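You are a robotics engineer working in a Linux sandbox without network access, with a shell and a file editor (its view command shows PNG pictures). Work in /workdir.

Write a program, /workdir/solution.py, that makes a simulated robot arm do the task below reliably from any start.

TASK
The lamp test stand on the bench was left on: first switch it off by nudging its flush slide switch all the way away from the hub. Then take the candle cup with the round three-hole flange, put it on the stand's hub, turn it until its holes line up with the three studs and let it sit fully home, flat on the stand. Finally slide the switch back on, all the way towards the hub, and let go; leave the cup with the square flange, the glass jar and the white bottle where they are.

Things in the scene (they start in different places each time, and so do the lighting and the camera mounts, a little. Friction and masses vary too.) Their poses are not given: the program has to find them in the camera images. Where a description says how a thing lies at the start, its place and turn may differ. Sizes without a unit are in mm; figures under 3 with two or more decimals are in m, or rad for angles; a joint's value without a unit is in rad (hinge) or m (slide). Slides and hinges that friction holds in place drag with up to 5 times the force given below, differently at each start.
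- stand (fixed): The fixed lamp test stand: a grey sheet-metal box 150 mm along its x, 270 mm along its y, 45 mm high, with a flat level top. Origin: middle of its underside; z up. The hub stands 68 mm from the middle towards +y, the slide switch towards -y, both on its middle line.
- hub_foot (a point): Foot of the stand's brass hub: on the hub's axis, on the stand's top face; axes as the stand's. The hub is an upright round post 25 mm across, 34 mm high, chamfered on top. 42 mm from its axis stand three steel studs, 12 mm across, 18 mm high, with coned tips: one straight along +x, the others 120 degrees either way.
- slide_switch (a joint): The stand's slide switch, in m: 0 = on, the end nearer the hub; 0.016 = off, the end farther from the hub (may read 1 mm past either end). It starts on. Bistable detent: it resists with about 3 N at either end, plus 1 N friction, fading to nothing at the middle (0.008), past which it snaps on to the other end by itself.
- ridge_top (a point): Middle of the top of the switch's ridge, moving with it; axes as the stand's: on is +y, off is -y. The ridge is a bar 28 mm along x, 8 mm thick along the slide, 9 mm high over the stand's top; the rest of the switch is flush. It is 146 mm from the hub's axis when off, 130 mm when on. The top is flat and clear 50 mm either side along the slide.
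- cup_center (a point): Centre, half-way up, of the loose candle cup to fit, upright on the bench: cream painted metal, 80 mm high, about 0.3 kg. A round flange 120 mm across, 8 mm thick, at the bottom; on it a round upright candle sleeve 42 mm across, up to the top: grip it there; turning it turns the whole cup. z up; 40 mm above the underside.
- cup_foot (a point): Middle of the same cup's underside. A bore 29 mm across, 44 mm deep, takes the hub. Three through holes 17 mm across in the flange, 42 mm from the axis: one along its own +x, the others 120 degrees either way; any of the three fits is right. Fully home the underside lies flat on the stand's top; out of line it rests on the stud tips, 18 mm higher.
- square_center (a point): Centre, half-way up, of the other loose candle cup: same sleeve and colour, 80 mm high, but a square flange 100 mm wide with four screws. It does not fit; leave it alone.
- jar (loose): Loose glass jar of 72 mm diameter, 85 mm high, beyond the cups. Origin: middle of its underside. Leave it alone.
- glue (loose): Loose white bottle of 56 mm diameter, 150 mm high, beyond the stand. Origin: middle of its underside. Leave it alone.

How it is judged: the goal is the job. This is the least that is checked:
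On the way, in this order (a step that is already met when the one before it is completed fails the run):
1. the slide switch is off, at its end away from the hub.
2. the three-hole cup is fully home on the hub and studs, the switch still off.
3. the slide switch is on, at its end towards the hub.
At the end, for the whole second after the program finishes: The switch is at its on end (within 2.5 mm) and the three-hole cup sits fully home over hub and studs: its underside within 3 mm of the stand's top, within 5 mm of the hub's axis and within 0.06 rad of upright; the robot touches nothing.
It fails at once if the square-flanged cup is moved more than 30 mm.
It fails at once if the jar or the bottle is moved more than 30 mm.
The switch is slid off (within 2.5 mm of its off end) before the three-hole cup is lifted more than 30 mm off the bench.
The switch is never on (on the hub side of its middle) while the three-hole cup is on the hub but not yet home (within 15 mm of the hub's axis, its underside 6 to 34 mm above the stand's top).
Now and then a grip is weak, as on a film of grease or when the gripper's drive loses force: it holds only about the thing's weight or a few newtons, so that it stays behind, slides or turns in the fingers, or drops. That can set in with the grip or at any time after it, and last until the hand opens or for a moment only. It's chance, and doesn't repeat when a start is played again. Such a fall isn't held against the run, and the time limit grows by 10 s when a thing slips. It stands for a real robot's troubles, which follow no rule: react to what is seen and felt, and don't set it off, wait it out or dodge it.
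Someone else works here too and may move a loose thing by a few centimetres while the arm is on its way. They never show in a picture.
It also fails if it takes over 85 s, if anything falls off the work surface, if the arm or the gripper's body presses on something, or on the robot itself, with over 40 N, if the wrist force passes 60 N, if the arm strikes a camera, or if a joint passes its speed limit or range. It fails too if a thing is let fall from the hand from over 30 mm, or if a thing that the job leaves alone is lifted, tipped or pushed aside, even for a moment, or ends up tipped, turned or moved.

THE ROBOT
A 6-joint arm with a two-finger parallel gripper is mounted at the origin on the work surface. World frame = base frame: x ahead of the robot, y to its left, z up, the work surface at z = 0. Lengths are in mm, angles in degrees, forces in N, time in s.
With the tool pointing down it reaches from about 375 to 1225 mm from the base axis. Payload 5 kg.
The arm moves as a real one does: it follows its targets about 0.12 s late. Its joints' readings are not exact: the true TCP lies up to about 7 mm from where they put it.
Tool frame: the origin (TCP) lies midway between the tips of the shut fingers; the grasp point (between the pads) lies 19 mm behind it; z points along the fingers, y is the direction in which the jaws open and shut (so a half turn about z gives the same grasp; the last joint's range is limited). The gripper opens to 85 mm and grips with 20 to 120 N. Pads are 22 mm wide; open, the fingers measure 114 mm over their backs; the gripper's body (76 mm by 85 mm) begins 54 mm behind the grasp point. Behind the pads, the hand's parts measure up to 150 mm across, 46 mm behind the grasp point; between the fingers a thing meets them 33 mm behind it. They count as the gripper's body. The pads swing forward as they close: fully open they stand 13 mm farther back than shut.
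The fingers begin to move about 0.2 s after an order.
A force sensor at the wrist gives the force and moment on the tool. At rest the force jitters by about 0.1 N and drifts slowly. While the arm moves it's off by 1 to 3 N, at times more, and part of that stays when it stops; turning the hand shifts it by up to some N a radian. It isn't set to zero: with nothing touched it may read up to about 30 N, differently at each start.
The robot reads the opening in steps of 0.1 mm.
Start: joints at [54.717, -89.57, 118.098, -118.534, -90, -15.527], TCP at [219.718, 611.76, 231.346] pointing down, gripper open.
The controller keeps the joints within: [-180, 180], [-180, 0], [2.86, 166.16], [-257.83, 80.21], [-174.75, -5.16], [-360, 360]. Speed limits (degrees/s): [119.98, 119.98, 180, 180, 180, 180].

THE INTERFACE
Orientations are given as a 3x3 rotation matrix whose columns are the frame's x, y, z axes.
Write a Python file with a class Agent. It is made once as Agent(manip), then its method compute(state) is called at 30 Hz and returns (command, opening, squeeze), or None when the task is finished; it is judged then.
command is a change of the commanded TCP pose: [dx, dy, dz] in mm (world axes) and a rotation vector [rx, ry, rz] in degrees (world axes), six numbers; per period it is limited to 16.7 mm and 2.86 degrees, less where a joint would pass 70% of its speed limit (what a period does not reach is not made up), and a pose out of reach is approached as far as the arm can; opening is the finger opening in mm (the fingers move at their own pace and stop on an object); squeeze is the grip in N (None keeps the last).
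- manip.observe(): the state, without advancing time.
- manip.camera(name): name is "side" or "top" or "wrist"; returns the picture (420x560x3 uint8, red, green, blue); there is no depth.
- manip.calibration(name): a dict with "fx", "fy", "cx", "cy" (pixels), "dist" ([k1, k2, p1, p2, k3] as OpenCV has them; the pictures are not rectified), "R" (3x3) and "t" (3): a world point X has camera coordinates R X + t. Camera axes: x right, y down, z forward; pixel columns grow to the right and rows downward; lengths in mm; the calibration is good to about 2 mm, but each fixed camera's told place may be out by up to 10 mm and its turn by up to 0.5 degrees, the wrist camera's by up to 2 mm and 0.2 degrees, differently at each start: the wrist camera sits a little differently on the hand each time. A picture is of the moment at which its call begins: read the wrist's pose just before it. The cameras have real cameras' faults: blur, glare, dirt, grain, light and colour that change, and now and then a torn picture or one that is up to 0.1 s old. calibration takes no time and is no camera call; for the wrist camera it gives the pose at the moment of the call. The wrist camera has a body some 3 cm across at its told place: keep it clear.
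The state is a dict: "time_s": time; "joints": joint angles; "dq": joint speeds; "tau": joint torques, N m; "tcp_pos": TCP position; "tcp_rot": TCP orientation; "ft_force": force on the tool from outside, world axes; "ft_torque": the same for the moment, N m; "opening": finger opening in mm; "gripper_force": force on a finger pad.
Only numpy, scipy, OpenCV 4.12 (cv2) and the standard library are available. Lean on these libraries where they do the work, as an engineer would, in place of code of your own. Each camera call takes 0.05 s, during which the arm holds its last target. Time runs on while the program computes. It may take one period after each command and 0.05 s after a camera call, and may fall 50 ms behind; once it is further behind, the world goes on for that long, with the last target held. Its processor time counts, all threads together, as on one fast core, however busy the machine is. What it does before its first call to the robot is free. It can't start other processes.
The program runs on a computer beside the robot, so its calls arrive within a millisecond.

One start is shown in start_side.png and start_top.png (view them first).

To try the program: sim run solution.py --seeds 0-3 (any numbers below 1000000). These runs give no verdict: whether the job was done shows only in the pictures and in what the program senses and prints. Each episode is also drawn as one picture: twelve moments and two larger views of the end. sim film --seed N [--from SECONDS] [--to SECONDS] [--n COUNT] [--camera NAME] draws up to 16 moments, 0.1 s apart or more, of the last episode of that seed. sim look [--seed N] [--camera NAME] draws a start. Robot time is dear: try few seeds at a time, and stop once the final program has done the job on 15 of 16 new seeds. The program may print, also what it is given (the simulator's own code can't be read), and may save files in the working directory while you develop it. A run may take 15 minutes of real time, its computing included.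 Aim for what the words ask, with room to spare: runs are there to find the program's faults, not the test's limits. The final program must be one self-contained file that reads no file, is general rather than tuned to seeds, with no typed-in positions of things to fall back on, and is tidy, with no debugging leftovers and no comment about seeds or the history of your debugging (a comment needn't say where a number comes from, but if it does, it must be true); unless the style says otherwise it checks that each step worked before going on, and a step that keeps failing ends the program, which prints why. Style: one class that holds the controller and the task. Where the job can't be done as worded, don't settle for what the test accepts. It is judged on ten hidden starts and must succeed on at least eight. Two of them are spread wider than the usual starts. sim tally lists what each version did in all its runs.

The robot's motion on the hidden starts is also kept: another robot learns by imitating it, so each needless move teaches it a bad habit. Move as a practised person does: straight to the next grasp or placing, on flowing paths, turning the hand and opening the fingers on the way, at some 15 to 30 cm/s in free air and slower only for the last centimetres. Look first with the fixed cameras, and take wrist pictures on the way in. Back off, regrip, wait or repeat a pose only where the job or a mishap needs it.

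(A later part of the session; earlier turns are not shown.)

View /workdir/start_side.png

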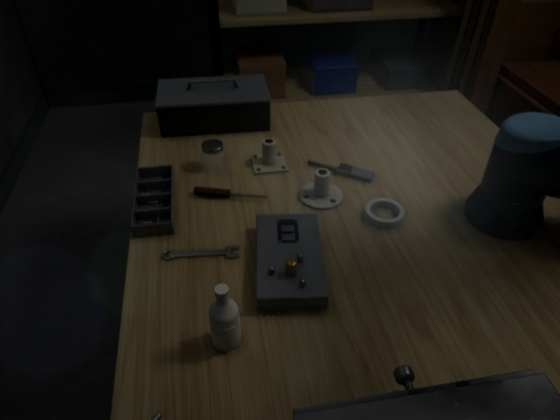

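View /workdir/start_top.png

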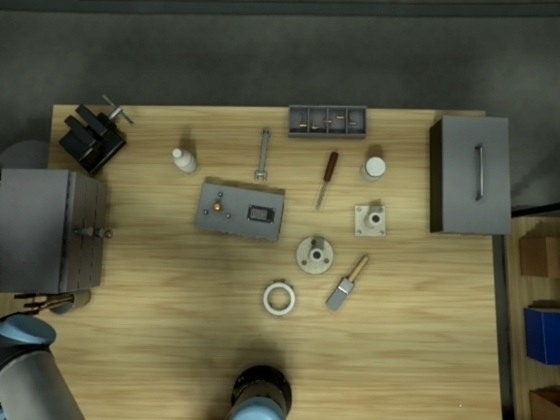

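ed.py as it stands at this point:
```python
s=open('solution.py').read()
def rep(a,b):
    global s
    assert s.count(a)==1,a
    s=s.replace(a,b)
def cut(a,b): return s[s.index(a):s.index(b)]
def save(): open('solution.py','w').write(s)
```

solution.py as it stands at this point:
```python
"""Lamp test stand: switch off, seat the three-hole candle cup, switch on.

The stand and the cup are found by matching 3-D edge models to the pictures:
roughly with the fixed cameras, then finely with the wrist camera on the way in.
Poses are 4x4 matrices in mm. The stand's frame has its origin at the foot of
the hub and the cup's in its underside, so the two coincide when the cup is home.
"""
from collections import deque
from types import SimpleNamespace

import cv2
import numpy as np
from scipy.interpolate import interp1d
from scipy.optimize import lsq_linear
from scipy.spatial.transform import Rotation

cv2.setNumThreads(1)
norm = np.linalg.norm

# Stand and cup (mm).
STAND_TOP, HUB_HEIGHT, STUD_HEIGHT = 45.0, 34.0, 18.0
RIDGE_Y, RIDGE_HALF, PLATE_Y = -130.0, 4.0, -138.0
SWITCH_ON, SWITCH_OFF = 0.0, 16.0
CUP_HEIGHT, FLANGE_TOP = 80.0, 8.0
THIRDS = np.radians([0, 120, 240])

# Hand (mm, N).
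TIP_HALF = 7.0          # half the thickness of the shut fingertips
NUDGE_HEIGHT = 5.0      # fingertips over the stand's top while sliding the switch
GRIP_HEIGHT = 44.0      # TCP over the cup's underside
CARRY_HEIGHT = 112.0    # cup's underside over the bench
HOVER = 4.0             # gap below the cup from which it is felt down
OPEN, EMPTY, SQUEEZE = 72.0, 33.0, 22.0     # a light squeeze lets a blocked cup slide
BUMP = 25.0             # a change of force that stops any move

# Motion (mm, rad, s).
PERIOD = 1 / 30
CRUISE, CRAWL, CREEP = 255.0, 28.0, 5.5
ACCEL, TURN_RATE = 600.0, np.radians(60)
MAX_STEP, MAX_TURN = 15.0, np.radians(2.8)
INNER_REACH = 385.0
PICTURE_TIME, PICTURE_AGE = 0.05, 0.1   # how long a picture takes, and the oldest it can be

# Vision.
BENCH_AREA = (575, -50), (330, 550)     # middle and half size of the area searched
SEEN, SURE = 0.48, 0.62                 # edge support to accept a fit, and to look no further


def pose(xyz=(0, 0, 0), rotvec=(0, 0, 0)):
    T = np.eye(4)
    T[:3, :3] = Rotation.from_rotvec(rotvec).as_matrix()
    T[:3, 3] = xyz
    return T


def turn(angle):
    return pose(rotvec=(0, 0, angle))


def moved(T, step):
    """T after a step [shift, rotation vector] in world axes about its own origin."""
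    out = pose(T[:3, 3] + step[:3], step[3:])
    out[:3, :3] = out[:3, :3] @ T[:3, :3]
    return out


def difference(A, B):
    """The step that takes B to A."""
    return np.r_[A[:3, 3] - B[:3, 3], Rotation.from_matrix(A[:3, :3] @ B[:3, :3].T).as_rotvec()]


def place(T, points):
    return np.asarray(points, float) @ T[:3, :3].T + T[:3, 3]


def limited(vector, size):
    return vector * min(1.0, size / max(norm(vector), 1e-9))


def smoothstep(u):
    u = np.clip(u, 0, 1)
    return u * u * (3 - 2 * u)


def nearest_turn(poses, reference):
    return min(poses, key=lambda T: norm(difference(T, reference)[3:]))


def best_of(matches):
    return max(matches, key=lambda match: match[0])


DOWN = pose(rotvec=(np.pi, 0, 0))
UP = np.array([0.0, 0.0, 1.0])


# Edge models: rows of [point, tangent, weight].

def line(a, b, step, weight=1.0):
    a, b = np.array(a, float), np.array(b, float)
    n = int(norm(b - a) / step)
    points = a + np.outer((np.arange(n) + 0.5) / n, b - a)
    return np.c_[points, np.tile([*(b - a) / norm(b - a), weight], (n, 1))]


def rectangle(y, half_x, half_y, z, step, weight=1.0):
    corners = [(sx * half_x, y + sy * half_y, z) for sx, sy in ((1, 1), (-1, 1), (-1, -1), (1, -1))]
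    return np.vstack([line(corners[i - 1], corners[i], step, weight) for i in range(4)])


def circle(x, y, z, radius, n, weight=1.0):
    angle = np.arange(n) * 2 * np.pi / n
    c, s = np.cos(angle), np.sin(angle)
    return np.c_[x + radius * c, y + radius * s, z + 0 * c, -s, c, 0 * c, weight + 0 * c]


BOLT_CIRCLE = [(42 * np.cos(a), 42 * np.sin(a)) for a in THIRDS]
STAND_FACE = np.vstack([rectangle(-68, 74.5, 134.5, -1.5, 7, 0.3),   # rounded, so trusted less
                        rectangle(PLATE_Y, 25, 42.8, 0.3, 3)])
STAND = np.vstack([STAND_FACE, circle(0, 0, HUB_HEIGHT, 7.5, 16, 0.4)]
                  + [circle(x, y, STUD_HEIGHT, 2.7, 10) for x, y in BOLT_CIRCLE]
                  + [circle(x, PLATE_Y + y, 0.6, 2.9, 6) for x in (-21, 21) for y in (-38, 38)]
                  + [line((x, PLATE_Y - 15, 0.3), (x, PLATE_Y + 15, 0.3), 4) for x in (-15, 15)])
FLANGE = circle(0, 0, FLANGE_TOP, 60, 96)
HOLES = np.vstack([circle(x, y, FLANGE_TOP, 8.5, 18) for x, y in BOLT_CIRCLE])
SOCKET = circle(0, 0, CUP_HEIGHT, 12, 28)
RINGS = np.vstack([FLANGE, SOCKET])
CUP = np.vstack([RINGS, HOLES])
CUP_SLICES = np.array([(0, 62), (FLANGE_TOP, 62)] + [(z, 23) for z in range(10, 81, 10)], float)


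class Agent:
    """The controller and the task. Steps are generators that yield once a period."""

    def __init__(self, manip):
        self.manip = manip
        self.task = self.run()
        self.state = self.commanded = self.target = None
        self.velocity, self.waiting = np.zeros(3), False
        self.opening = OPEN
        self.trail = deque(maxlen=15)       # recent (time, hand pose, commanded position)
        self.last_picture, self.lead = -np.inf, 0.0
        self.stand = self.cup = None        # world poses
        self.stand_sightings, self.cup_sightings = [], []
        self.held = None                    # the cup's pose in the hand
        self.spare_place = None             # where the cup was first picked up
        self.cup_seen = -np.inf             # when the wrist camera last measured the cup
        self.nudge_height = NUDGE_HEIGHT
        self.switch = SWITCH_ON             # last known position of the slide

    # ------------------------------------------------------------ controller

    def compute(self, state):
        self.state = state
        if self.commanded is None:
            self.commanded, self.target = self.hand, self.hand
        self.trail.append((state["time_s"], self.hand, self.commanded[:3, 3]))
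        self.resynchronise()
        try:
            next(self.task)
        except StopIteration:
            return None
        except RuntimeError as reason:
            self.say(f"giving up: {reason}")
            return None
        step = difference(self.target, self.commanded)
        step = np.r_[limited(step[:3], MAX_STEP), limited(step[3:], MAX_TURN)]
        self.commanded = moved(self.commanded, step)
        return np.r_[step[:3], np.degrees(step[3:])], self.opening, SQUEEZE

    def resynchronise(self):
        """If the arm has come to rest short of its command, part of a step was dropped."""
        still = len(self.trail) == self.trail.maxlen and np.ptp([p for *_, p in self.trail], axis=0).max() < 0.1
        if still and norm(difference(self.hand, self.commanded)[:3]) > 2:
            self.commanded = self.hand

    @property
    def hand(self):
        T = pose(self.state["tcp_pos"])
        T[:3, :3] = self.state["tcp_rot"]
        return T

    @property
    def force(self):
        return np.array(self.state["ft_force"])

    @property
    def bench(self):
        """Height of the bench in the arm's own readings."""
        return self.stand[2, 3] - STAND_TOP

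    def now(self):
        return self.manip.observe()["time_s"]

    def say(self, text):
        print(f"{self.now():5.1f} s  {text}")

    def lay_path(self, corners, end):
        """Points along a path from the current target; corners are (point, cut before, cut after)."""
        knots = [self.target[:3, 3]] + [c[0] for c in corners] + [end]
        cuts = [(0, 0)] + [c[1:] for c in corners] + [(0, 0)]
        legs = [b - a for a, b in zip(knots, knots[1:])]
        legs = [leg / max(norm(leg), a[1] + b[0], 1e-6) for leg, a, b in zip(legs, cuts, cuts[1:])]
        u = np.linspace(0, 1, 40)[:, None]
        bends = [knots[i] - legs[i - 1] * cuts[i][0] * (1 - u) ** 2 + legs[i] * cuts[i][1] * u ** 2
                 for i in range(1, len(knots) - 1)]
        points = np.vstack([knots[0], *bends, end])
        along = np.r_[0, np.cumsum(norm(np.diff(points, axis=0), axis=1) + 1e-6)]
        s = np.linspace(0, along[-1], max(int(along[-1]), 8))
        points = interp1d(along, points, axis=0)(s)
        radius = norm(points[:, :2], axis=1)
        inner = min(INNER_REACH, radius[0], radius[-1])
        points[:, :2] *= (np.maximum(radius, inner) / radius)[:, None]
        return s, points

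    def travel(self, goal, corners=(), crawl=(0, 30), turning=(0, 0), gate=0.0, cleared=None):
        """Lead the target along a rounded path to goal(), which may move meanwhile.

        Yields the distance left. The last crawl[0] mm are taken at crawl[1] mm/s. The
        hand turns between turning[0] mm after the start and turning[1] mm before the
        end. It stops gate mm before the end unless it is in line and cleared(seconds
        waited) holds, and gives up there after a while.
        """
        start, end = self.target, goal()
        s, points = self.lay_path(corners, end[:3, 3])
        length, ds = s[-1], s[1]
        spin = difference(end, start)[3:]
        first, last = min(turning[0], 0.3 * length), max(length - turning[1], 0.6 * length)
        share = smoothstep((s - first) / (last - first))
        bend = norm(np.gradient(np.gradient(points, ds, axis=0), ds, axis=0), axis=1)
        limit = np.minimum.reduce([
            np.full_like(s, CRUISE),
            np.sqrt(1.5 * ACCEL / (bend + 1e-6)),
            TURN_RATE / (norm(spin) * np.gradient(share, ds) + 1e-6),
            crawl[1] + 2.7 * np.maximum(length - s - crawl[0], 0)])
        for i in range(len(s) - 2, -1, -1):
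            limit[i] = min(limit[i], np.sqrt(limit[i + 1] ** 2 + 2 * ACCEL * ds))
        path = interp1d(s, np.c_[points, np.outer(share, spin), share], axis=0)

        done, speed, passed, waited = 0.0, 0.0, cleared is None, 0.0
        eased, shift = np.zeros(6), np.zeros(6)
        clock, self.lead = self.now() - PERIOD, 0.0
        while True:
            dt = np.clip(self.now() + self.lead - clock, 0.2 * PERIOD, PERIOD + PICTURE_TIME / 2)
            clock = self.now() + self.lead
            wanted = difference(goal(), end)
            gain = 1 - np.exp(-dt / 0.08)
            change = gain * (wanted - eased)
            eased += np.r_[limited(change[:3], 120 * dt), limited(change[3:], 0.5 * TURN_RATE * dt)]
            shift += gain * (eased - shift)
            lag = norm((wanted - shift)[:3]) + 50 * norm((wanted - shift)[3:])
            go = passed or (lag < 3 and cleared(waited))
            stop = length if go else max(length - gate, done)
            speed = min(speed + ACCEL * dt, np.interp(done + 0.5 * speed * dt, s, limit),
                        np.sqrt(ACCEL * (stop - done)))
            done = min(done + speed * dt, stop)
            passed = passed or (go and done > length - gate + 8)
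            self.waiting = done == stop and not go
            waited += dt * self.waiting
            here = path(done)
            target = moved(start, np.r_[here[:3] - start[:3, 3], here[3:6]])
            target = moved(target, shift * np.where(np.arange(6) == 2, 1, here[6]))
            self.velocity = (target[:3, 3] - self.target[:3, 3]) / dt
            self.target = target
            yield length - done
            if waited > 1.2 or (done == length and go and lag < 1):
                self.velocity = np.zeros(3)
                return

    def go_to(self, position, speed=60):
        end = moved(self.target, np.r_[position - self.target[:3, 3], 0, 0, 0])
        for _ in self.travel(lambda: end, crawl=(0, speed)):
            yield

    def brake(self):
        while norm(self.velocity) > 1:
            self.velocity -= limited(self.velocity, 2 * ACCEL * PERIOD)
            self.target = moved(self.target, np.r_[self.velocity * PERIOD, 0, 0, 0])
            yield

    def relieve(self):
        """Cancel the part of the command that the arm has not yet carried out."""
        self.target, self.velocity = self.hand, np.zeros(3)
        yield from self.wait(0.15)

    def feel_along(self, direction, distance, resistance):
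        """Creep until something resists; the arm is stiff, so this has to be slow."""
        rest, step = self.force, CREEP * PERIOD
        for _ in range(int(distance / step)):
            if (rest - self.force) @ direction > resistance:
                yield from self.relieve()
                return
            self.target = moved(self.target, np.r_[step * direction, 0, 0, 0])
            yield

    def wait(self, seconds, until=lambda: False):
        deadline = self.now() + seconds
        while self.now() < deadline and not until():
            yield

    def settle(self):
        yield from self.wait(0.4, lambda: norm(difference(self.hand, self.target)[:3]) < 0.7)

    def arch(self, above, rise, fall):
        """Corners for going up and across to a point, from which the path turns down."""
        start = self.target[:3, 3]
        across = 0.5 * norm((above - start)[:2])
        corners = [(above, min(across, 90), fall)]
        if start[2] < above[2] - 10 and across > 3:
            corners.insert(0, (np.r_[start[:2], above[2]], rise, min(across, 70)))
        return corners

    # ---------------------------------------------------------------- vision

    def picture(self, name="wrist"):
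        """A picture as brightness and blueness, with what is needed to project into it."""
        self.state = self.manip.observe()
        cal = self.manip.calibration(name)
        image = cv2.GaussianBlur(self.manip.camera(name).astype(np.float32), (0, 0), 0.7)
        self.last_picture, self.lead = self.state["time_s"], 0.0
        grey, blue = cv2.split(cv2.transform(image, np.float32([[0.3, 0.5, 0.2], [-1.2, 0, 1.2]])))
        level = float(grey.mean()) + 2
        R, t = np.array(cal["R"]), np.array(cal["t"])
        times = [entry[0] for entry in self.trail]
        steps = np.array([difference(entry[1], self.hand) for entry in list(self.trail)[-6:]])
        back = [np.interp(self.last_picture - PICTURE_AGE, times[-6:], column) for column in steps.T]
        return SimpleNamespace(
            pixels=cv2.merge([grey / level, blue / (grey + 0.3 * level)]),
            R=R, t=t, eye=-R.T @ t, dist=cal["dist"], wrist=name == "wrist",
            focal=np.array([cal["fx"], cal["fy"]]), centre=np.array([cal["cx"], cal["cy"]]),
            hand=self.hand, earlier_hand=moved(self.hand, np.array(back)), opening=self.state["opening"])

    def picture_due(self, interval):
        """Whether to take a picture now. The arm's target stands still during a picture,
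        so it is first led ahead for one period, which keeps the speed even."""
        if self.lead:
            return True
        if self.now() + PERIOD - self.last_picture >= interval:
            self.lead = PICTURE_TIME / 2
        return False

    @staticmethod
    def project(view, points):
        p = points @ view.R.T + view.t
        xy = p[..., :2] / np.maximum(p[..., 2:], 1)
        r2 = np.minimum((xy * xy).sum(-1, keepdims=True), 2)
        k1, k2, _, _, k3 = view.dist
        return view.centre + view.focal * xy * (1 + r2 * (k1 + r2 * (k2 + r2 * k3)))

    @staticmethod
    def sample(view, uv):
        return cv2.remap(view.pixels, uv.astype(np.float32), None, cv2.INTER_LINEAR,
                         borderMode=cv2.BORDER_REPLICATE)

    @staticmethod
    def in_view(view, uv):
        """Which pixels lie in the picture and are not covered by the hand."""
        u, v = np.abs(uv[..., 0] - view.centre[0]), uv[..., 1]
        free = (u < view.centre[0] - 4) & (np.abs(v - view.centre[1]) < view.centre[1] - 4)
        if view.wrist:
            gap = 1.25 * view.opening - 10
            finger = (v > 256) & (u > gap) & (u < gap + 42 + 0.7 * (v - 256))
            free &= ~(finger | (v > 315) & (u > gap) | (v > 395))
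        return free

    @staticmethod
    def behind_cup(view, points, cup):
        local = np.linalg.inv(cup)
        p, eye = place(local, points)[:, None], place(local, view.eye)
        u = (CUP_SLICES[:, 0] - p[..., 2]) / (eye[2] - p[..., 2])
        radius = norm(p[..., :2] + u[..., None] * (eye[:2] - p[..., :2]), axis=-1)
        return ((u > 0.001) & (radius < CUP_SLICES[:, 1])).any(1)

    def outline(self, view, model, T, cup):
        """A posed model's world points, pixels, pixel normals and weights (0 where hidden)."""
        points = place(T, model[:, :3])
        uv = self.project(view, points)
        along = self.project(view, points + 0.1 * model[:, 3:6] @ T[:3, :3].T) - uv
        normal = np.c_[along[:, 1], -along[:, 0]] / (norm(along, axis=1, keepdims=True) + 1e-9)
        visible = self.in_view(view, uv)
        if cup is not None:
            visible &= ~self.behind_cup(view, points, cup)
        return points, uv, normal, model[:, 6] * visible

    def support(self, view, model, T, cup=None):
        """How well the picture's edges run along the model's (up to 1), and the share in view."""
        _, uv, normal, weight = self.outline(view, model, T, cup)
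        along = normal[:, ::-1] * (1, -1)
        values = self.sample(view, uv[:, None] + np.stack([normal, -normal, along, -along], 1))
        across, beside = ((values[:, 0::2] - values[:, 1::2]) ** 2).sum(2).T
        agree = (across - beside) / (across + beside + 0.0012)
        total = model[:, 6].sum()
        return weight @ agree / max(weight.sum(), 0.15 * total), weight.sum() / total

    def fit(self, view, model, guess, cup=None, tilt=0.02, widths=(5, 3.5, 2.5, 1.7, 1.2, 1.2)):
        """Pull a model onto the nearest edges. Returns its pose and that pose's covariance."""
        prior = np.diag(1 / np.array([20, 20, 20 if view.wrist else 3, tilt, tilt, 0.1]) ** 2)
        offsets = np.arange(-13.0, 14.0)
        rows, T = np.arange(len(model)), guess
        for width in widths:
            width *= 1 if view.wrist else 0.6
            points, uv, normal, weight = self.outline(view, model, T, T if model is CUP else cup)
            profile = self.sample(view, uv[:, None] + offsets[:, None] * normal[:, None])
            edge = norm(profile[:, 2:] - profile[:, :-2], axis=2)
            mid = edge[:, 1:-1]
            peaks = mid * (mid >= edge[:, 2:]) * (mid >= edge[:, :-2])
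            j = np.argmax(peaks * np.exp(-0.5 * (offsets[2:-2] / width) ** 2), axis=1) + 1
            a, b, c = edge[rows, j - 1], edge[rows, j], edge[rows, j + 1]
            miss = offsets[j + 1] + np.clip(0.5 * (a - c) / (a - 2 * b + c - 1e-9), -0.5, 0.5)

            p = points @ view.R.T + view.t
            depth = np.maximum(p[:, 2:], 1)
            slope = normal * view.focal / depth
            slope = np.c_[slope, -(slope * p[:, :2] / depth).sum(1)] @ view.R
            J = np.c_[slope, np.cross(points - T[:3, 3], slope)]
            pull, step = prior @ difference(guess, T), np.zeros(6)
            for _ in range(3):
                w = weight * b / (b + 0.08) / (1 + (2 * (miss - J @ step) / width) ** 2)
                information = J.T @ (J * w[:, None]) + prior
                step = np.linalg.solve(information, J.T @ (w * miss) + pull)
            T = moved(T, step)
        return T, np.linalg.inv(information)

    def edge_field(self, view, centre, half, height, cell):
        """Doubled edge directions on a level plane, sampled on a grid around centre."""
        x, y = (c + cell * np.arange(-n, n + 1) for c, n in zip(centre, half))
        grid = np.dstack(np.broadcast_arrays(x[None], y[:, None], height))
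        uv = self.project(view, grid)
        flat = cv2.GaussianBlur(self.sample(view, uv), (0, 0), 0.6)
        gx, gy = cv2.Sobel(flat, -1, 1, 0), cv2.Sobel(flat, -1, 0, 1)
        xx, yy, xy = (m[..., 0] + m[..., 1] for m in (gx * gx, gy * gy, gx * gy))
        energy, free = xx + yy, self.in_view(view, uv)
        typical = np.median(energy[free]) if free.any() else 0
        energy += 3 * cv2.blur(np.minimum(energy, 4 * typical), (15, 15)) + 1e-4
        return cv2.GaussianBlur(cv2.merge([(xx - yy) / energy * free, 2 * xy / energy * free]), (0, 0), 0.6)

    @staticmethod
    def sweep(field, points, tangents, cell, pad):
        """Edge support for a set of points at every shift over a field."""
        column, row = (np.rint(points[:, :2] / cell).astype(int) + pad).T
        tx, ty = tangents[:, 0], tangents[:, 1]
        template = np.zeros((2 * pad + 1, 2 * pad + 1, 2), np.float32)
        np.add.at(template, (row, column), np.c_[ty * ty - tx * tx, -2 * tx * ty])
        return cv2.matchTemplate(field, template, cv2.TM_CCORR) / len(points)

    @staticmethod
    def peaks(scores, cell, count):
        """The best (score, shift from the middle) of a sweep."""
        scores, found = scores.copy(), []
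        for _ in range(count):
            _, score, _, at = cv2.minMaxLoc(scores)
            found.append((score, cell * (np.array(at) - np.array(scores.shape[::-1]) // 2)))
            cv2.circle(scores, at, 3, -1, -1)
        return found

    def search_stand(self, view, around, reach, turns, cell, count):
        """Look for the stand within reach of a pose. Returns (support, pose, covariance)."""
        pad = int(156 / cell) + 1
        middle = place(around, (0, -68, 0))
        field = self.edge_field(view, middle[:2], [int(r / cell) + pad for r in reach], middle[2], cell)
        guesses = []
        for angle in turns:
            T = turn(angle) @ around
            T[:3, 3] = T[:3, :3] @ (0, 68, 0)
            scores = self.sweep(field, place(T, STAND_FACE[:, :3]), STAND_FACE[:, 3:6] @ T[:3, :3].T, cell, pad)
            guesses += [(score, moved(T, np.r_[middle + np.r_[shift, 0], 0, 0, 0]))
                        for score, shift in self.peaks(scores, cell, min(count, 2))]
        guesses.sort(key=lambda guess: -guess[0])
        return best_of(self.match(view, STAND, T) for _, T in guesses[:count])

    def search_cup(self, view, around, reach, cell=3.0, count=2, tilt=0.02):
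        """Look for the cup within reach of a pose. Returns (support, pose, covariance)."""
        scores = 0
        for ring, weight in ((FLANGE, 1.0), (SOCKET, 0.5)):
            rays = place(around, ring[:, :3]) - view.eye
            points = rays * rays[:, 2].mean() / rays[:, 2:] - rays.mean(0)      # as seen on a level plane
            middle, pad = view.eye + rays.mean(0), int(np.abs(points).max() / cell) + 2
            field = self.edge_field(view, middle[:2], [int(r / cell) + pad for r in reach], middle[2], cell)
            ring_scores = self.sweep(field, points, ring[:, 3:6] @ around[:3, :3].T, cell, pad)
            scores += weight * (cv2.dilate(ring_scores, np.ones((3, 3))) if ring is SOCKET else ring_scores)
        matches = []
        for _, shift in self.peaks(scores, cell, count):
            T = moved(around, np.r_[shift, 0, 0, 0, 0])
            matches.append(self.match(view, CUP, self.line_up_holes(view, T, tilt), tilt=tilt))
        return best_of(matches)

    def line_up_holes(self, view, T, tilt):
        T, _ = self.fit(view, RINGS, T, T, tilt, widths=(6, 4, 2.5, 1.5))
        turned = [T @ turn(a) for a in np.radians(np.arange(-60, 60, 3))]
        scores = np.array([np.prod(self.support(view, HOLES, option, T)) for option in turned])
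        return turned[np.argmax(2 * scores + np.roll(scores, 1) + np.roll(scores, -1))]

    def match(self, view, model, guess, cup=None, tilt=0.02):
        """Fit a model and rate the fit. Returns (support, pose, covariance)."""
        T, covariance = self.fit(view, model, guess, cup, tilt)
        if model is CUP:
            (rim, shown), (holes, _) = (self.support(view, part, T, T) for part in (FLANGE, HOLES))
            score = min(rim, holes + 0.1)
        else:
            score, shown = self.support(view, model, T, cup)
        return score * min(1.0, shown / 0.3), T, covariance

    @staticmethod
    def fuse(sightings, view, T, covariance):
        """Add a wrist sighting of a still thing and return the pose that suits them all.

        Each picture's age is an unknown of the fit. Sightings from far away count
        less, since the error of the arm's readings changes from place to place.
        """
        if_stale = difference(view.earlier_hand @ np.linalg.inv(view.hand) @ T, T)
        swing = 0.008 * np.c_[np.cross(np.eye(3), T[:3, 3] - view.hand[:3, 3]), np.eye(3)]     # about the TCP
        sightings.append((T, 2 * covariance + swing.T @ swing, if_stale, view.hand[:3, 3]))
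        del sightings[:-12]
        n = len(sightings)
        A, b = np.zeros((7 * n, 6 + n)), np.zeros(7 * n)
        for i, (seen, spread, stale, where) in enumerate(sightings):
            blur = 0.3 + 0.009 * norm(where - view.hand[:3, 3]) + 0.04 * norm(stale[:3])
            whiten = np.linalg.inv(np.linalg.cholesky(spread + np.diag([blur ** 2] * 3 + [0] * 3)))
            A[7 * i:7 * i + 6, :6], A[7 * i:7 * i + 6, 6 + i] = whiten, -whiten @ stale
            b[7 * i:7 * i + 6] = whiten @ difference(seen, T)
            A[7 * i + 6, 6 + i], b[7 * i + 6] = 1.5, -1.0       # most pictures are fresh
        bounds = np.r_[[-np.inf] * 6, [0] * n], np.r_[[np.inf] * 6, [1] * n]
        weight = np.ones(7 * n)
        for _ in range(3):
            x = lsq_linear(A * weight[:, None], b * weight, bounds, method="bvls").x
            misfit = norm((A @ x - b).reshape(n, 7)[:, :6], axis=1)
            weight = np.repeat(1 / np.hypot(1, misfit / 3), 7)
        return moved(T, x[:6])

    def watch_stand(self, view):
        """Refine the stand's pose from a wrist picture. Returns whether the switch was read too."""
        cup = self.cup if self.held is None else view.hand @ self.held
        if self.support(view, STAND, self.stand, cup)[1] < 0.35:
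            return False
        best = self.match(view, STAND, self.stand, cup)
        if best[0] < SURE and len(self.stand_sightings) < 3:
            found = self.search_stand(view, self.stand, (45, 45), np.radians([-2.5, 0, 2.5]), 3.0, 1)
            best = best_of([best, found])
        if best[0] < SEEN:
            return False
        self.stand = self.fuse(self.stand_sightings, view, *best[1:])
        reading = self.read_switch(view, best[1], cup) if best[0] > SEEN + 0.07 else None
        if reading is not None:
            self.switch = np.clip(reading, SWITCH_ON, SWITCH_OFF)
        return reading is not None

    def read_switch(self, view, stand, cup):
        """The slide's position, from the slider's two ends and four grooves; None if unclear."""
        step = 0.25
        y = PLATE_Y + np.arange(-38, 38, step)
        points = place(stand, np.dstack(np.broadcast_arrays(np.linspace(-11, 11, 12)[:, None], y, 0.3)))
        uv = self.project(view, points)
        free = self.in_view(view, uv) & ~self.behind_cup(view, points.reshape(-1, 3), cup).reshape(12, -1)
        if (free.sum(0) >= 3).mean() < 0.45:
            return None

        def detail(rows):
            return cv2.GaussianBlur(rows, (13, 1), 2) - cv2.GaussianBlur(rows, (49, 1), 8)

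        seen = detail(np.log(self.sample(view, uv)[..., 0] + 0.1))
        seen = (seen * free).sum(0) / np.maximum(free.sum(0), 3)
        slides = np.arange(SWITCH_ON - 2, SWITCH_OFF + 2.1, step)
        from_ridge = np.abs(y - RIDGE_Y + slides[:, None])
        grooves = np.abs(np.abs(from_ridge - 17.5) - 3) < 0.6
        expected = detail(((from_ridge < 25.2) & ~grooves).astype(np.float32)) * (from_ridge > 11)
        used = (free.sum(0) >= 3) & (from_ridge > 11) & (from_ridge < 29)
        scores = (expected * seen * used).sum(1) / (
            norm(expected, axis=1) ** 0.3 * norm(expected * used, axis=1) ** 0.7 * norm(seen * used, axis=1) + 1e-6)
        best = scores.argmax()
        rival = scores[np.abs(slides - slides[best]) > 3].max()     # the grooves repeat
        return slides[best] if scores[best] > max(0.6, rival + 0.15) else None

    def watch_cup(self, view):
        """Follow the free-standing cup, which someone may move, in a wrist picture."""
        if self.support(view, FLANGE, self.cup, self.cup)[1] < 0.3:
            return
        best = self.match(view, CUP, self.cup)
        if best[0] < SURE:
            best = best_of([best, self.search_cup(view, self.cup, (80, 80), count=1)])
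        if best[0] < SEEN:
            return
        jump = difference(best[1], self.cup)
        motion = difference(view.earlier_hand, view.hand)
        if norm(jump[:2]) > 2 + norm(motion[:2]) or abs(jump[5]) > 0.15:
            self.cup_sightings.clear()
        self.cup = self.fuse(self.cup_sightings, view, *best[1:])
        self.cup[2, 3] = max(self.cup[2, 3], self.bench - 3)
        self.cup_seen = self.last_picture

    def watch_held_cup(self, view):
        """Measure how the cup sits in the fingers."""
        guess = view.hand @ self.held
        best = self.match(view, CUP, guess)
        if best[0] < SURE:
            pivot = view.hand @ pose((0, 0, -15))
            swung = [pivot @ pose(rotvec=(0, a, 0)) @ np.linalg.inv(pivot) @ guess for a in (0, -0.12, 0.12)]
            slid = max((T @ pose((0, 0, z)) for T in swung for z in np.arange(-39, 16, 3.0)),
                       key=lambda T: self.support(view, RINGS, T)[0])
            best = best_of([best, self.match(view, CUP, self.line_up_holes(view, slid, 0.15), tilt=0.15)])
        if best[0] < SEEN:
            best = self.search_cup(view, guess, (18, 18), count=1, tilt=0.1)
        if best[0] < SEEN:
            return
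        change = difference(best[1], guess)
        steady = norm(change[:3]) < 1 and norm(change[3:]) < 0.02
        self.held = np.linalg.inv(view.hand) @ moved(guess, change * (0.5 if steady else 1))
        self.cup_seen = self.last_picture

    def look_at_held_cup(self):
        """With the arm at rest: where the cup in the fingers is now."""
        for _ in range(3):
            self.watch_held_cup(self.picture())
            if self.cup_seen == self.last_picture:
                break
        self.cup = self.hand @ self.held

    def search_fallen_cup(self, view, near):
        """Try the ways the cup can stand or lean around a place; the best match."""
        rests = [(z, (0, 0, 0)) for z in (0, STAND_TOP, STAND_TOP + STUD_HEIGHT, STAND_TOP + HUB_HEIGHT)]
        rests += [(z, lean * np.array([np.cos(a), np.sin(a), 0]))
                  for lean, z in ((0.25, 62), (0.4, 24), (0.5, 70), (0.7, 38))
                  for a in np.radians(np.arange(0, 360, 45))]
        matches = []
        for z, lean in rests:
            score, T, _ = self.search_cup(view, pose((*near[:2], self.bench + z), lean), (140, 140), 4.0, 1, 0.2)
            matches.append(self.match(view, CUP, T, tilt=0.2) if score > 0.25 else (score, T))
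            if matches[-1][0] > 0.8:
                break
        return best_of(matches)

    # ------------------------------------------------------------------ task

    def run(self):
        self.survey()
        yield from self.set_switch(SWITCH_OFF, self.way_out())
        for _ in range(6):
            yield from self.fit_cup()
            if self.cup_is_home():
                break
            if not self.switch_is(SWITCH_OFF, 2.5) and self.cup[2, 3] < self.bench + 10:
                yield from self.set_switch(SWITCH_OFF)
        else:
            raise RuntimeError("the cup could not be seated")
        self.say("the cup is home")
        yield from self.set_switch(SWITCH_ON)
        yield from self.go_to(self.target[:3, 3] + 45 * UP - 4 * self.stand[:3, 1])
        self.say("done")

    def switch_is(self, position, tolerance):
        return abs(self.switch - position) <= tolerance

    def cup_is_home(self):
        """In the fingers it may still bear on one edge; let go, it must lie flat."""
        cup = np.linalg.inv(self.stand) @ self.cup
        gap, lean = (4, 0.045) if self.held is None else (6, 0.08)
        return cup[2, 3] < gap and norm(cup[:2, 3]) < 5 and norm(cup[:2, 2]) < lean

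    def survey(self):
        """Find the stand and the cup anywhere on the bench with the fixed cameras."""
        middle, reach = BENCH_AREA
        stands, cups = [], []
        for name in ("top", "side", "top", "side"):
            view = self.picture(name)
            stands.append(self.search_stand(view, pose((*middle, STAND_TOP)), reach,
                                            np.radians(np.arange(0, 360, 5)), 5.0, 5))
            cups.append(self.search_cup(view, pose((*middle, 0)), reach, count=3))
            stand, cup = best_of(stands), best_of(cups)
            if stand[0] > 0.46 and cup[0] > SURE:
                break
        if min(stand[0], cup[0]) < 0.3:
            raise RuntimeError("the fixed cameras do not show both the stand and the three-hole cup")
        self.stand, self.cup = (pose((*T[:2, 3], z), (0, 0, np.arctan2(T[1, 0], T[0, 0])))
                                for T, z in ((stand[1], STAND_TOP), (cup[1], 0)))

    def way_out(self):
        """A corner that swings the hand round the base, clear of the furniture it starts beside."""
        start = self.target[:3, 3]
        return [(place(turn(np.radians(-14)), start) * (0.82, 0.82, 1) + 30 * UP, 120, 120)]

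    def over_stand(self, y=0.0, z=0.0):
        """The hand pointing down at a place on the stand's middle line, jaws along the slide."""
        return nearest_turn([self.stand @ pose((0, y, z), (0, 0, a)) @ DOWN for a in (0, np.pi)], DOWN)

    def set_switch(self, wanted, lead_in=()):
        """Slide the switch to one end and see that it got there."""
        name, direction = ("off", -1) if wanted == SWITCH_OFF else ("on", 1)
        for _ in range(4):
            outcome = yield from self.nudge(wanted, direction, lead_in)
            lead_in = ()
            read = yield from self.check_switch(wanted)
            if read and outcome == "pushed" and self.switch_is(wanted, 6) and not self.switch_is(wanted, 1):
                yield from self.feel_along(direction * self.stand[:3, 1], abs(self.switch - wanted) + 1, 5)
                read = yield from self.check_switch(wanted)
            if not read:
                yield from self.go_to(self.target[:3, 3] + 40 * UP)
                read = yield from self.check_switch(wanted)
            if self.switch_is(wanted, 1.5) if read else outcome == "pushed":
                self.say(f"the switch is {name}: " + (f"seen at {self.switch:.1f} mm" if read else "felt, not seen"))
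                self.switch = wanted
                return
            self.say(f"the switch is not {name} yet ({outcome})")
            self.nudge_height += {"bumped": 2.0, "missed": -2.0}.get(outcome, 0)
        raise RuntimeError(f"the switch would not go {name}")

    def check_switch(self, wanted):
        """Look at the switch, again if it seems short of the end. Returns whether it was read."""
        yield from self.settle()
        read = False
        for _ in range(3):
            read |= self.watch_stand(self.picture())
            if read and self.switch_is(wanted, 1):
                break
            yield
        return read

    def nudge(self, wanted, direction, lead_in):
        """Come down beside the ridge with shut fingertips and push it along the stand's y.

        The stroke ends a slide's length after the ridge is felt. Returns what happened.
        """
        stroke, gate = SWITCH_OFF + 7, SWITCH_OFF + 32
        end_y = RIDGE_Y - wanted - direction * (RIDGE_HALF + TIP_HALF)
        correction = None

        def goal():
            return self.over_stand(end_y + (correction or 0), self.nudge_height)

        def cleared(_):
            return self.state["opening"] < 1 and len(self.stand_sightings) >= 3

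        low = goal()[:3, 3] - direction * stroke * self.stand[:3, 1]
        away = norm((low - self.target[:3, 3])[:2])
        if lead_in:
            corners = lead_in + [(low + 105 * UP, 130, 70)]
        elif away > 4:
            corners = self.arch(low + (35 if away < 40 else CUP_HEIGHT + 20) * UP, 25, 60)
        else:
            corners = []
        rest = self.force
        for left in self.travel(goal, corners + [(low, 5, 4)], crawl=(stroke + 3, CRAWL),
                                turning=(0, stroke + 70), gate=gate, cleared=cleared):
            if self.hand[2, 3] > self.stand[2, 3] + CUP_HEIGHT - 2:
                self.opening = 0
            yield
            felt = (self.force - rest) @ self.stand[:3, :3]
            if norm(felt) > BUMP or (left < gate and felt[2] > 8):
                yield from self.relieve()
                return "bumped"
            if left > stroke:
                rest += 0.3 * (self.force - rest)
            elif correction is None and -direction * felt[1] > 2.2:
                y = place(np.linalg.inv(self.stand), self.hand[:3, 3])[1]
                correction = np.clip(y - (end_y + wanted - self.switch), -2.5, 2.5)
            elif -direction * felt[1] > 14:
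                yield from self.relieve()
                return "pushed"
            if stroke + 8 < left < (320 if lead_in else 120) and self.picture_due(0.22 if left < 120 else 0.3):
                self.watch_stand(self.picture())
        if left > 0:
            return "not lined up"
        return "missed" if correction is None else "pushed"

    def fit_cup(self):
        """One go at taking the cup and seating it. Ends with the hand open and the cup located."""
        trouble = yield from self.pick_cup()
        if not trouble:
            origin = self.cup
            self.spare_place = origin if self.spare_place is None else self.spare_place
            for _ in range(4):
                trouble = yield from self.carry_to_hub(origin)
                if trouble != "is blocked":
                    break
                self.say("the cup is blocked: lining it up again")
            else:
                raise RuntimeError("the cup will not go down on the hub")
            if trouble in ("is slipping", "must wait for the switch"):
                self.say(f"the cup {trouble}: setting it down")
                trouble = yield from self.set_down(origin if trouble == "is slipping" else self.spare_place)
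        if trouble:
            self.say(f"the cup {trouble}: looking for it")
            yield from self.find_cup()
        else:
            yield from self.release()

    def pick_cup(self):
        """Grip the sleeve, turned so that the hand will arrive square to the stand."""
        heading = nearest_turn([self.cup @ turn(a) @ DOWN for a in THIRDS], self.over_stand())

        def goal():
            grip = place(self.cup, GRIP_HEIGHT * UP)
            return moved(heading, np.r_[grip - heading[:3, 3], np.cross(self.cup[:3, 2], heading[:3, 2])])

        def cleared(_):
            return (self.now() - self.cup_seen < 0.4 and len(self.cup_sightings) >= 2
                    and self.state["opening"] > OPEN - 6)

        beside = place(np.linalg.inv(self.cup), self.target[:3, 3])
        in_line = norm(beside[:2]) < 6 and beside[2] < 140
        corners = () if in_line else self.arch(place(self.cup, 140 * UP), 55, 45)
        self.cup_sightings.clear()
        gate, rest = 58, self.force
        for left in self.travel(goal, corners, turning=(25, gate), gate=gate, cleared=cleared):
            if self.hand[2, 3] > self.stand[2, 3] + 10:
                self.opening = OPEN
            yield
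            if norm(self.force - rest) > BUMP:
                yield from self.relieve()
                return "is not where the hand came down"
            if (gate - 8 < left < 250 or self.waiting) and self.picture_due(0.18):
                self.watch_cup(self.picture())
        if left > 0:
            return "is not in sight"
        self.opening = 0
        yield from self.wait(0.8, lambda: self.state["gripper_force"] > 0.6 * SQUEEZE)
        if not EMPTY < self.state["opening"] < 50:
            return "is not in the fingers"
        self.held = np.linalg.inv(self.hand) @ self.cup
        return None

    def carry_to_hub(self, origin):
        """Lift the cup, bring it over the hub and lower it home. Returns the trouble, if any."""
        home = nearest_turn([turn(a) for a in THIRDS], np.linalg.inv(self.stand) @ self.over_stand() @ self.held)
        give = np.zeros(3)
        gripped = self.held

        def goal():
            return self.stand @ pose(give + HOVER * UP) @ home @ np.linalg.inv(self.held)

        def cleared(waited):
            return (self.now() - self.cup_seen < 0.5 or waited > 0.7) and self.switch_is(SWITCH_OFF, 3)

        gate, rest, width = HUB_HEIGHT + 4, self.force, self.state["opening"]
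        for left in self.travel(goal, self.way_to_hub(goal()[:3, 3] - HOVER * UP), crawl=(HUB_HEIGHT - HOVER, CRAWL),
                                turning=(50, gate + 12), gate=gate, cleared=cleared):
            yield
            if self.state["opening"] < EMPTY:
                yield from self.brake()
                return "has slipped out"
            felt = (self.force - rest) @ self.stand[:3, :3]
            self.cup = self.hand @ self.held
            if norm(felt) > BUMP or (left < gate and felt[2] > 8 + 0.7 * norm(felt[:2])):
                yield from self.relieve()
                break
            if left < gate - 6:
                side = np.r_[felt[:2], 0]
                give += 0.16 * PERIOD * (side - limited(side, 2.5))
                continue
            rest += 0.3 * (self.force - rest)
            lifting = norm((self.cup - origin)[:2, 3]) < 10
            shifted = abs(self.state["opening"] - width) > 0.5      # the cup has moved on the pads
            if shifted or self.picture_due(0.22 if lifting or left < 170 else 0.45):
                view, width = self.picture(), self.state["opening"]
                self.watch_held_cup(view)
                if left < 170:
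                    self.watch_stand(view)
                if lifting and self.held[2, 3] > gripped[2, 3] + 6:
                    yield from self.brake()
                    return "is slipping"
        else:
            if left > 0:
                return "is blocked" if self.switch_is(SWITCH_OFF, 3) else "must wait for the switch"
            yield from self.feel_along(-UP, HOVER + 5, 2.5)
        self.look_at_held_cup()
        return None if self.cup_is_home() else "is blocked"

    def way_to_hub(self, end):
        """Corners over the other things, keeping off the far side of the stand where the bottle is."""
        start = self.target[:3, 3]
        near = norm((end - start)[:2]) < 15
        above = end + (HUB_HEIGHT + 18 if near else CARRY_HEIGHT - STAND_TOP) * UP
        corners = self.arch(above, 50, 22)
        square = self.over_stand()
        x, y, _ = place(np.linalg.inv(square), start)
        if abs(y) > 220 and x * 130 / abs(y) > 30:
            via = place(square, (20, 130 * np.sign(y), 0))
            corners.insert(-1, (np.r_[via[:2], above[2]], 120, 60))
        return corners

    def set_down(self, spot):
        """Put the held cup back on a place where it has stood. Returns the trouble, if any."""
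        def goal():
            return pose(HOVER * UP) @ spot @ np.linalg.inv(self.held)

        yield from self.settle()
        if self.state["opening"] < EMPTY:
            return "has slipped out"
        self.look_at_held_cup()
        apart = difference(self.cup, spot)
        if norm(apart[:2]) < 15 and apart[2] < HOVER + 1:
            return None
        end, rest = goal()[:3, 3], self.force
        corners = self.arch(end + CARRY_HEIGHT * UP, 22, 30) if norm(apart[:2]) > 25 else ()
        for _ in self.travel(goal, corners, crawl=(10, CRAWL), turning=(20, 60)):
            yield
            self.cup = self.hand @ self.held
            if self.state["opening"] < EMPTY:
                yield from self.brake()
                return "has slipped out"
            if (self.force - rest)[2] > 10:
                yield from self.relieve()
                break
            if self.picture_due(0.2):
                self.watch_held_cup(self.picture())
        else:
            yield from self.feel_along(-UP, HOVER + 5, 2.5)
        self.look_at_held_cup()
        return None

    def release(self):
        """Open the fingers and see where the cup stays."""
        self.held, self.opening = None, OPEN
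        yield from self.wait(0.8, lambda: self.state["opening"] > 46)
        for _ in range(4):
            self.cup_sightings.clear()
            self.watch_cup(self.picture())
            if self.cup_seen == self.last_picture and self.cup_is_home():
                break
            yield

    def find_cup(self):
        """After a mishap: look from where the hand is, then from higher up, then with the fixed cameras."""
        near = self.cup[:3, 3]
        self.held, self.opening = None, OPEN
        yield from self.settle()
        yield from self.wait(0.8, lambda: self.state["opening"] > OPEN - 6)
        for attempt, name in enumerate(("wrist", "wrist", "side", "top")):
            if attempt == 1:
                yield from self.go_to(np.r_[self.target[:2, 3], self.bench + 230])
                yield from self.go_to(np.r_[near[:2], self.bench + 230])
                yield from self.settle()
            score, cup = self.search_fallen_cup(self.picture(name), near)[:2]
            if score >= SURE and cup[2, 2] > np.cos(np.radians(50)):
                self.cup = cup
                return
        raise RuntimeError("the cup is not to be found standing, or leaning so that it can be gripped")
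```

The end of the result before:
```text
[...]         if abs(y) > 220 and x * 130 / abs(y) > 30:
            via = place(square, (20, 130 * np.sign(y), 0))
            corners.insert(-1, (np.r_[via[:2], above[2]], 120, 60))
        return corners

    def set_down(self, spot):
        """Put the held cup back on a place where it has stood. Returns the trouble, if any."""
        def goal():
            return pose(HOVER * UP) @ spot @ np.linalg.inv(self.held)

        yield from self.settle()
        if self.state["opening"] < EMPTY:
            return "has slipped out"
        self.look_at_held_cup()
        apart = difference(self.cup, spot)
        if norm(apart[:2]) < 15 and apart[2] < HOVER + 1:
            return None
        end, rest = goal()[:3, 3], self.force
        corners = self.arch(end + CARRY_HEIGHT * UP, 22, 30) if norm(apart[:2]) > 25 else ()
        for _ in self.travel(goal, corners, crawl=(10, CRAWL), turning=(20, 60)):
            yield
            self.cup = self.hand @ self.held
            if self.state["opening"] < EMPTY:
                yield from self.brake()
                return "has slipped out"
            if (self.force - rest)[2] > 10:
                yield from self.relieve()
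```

```bash
cd /workdir; python3 - <<'E'
import ed
from ed import *
rep('self.state["gripper_force"] > 0.6 * SQUEEZE','self.state["gripper_force"] > 2')
rep("72.0, 33.0, 22.0     # a light squeeze lets a blocked cup slide","72.0, 33.0  # ready to grip; narrower than this the fingers hold nothing\nSQUEEZE = 20.0          # light, so that a blocked cup slides before the force gets high")
rep("OPEN, EMPTY, SQUEEZE =","OPEN, EMPTY =")
rep("255.0, 28.0","255.0, 27.0")
rep("        self.last_picture, self.lead = -np.inf, 0.0\n","        self.last_picture = -np.inf\n        self.lead = 0.0                     # time the target runs ahead before a picture\n")
rep("        self.velocity, self.waiting = np.zeros(3), False\n","        self.velocity = np.zeros(3)         # of the target\n        self.waiting = False                # held at a path's gate\n")
rep("INNER_REACH = 385.0\n","INNER_REACH = 385.0     # paths bow outwards to keep this far from the base\n")
rep("CUP_SLICES = np.array(","# The cup's bulk as (height, radius), to tell what it hides.\nCUP_SLICES = np.array(")
rep('''        for left in self.travel(goal, self.way_to_hub(goal()[:3, 3] - HOVER * UP), crawl=(HUB_HEIGHT - HOVER, CRAWL),
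''','''        corners = self.way_to_hub(goal()[:3, 3] - HOVER * UP)
        for left in self.travel(goal, corners, crawl=(HUB_HEIGHT - HOVER, CRAWL),
''')
rep("            if left < gate - 6:\n","            if left < gate - 6:         # on the hub: give way to side forces\n")
rep("    def line_up_holes(self, view, T, tilt):\n",'    def line_up_holes(self, view, T, tilt):\n        """Fit the cup\'s round edges, then turn it until its holes match."""\n')
rep("            view = self.picture(name)\n            stands","            view = self.picture(name)\n            stands")
save()
E
sed -n 1,50p solution.py; awk 'length>120' solution.py; python3 -m pyflakes solution.py 2>/dev/null; sim run solution.py --seeds 200-207
```

```text
"""Lamp test stand: switch off, seat the three-hole candle cup, switch on.

The stand and the cup are found by matching 3-D edge models to the pictures:
roughly with the fixed cameras, then finely with the wrist camera on the way in.
Poses are 4x4 matrices in mm. The stand's frame has its origin at the foot of
the hub and the cup's in its underside, so the two coincide when the cup is home.
"""
from collections import deque
from types import SimpleNamespace

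import cv2
import numpy as np
from scipy.interpolate import interp1d
from scipy.optimize import lsq_linear
from scipy.spatial.transform import Rotation

cv2.setNumThreads(1)
norm = np.linalg.norm

# Stand and cup (mm).
STAND_TOP, HUB_HEIGHT, STUD_HEIGHT = 45.0, 34.0, 18.0
RIDGE_Y, RIDGE_HALF, PLATE_Y = -130.0, 4.0, -138.0
SWITCH_ON, SWITCH_OFF = 0.0, 16.0
CUP_HEIGHT, FLANGE_TOP = 80.0, 8.0
THIRDS = np.radians([0, 120, 240])

# Hand (mm, N).
TIP_HALF = 7.0          # half the thickness of the shut fingertips
NUDGE_HEIGHT = 5.0      # fingertips over the stand's top while sliding the switch
GRIP_HEIGHT = 44.0      # TCP over the cup's underside
CARRY_HEIGHT = 112.0    # cup's underside over the bench
HOVER = 4.0             # gap below the cup from which it is felt down
OPEN, EMPTY = 72.0, 33.0  # ready to grip; narrower than this the fingers hold nothing
SQUEEZE = 20.0          # light, so that a blocked cup slides before the force gets high
BUMP = 25.0             # a change of force that stops any move

# Motion (mm, rad, s).
PERIOD = 1 / 30
CRUISE, CRAWL, CREEP = 255.0, 27.0, 5.5
ACCEL, TURN_RATE = 600.0, np.radians(60)
MAX_STEP, MAX_TURN = 15.0, np.radians(2.8)
INNER_REACH = 385.0     # paths bow outwards to keep this far from the base
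PICTURE_TIME, PICTURE_AGE = 0.05, 0.1   # how long a picture takes, and the oldest it can be

# Vision.
BENCH_AREA = (575, -50), (330, 550)     # middle and half size of the area searched
SEEN, SURE = 0.48, 0.62                 # edge support to accept a fit, and to look no further


def pose(xyz=(0, 0, 0), rotvec=(0, 0, 0)):
seed 200: ran (22.77 s, 0.37 s of it while the program computed)
  peaks (forces smoothed over 0.04 s; joint_speed as a share of its limit): {'wrist_N': 8.52, 'joint_speed': 0.28}
  printed:
      4.5 s  the switch is off: seen at 15.2 mm
      9.0 s  the cup is slipping: setting it down
      9.2 s  the cup has slipped out: looking for it
     17.8 s  the cup is home
     20.9 s  the switch is on: seen at 0.8 mm
     21.5 s  done
seed 201: ran (18.78 s, 0.33 s of it while the program computed)
  peaks (forces smoothed over 0.04 s; joint_speed as a share of its limit): {'wrist_N': 12.14, 'joint_speed': 0.35}
  printed:
      5.2 s  the switch is off: seen at 15.5 mm
     13.8 s  the cup is home
     16.9 s  the switch is on: seen at 0.2 mm
     17.5 s  done
seed 202: ran (19.03 s, 0.32 s of it while the program computed)
  peaks (forces smoothed over 0.04 s; joint_speed as a share of its limit): {'wrist_N': 12.52, 'joint_speed': 0.28}
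  printed:
      5.2 s  the switch is off: seen at 15.8 mm
     14.0 s  the cup is home
     17.1 s  the switch is on: seen at 0.2 mm
     17.7 s  done
seed 203: ran (19.5 s, 0.3 s of it while the program computed)
  peaks (forces smoothed over 0.04 s; joint_speed as a share of its limit): {'wrist_N': 8.46, 'joint_speed': 0.28}; upsets: ['candle_cup was moved 23 mm at 7.0 s']
  printed:
      5.0 s  the switch is off: seen at 15.5 mm
     14.4 s  the cup is home
     17.6 s  the switch is on: seen at 0.2 mm
     18.2 s  done
seed 204: ran (19.44 s, 0.38 s of it while the program computed)
  peaks (forces smoothed over 0.04 s; joint_speed as a share of its limit): {'wrist_N': 9.75, 'joint_speed': 0.29}
  printed:
      4.5 s  the switch is off: seen at 15.8 mm
     14.4 s  the cup is home
     17.5 s  the switch is on: seen at 0.2 mm
     18.1 s  done
seed 205: ran (21.23 s, 0.33 s of it while the program computed)
  peaks (forces smoothed over 0.04 s; joint_speed as a share of its limit): {'wrist_N': 11.18, 'joint_speed': 0.43}; upsets: ['candle_cup was moved 21 mm at 5.9 s']
  printed:
      4.7 s  the switch is off: seen at 15.8 mm
      8.3 s  the cup is slipping: setting it down
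      8.5 s  the cup has slipped out: looking for it
     16.2 s  the cup is home
     19.3 s  the switch is on: seen at 0.2 mm
     19.9 s  done
seed 206: ran (17.56 s, 0.33 s of it while the program computed)
  peaks (forces smoothed over 0.04 s; joint_speed as a share of its limit): {'wrist_N': 4.98, 'joint_speed': 0.37}; upsets: ['candle_cup was moved 22 mm at 6.0 s']
  printed:
      4.8 s  the switch is off: seen at 16.0 mm
     12.6 s  the cup is home
     15.7 s  the switch is on: seen at 0.2 mm
     16.3 s  done
seed 207: ran (19.17 s, 0.28 s of it while the program computed)
  peaks (forces smoothed over 0.04 s; joint_speed as a share of its limit): {'wrist_N': 9.31, 'joint_speed': 0.3}; upsets: ['candle_cup was moved 16 mm at 6.3 s']
  printed:
      4.9 s  the switch is off: seen at 15.8 mm
     14.2 s  the cup is home
     17.3 s  the switch is on: seen at 0.2 mm
     17.9 s  done
seed 200 drawn, picture: /workdir/pics/film_38_200.png
seed 201 drawn, picture: /workdir/pics/film_38_201.png
seed 202 drawn, picture: /workdir/pics/film_38_202.png
seed 203 drawn, picture: /workdir/pics/film_38_203.png
seed 204 drawn, picture: /workdir/pics/film_38_204.png
seed 205 drawn, picture: /workdir/pics/film_38_205.png
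seed 206 drawn, picture: /workdir/pics/film_38_206.png
seed 207 drawn, picture: /workdir/pics/film_38_207.png
8 run
```

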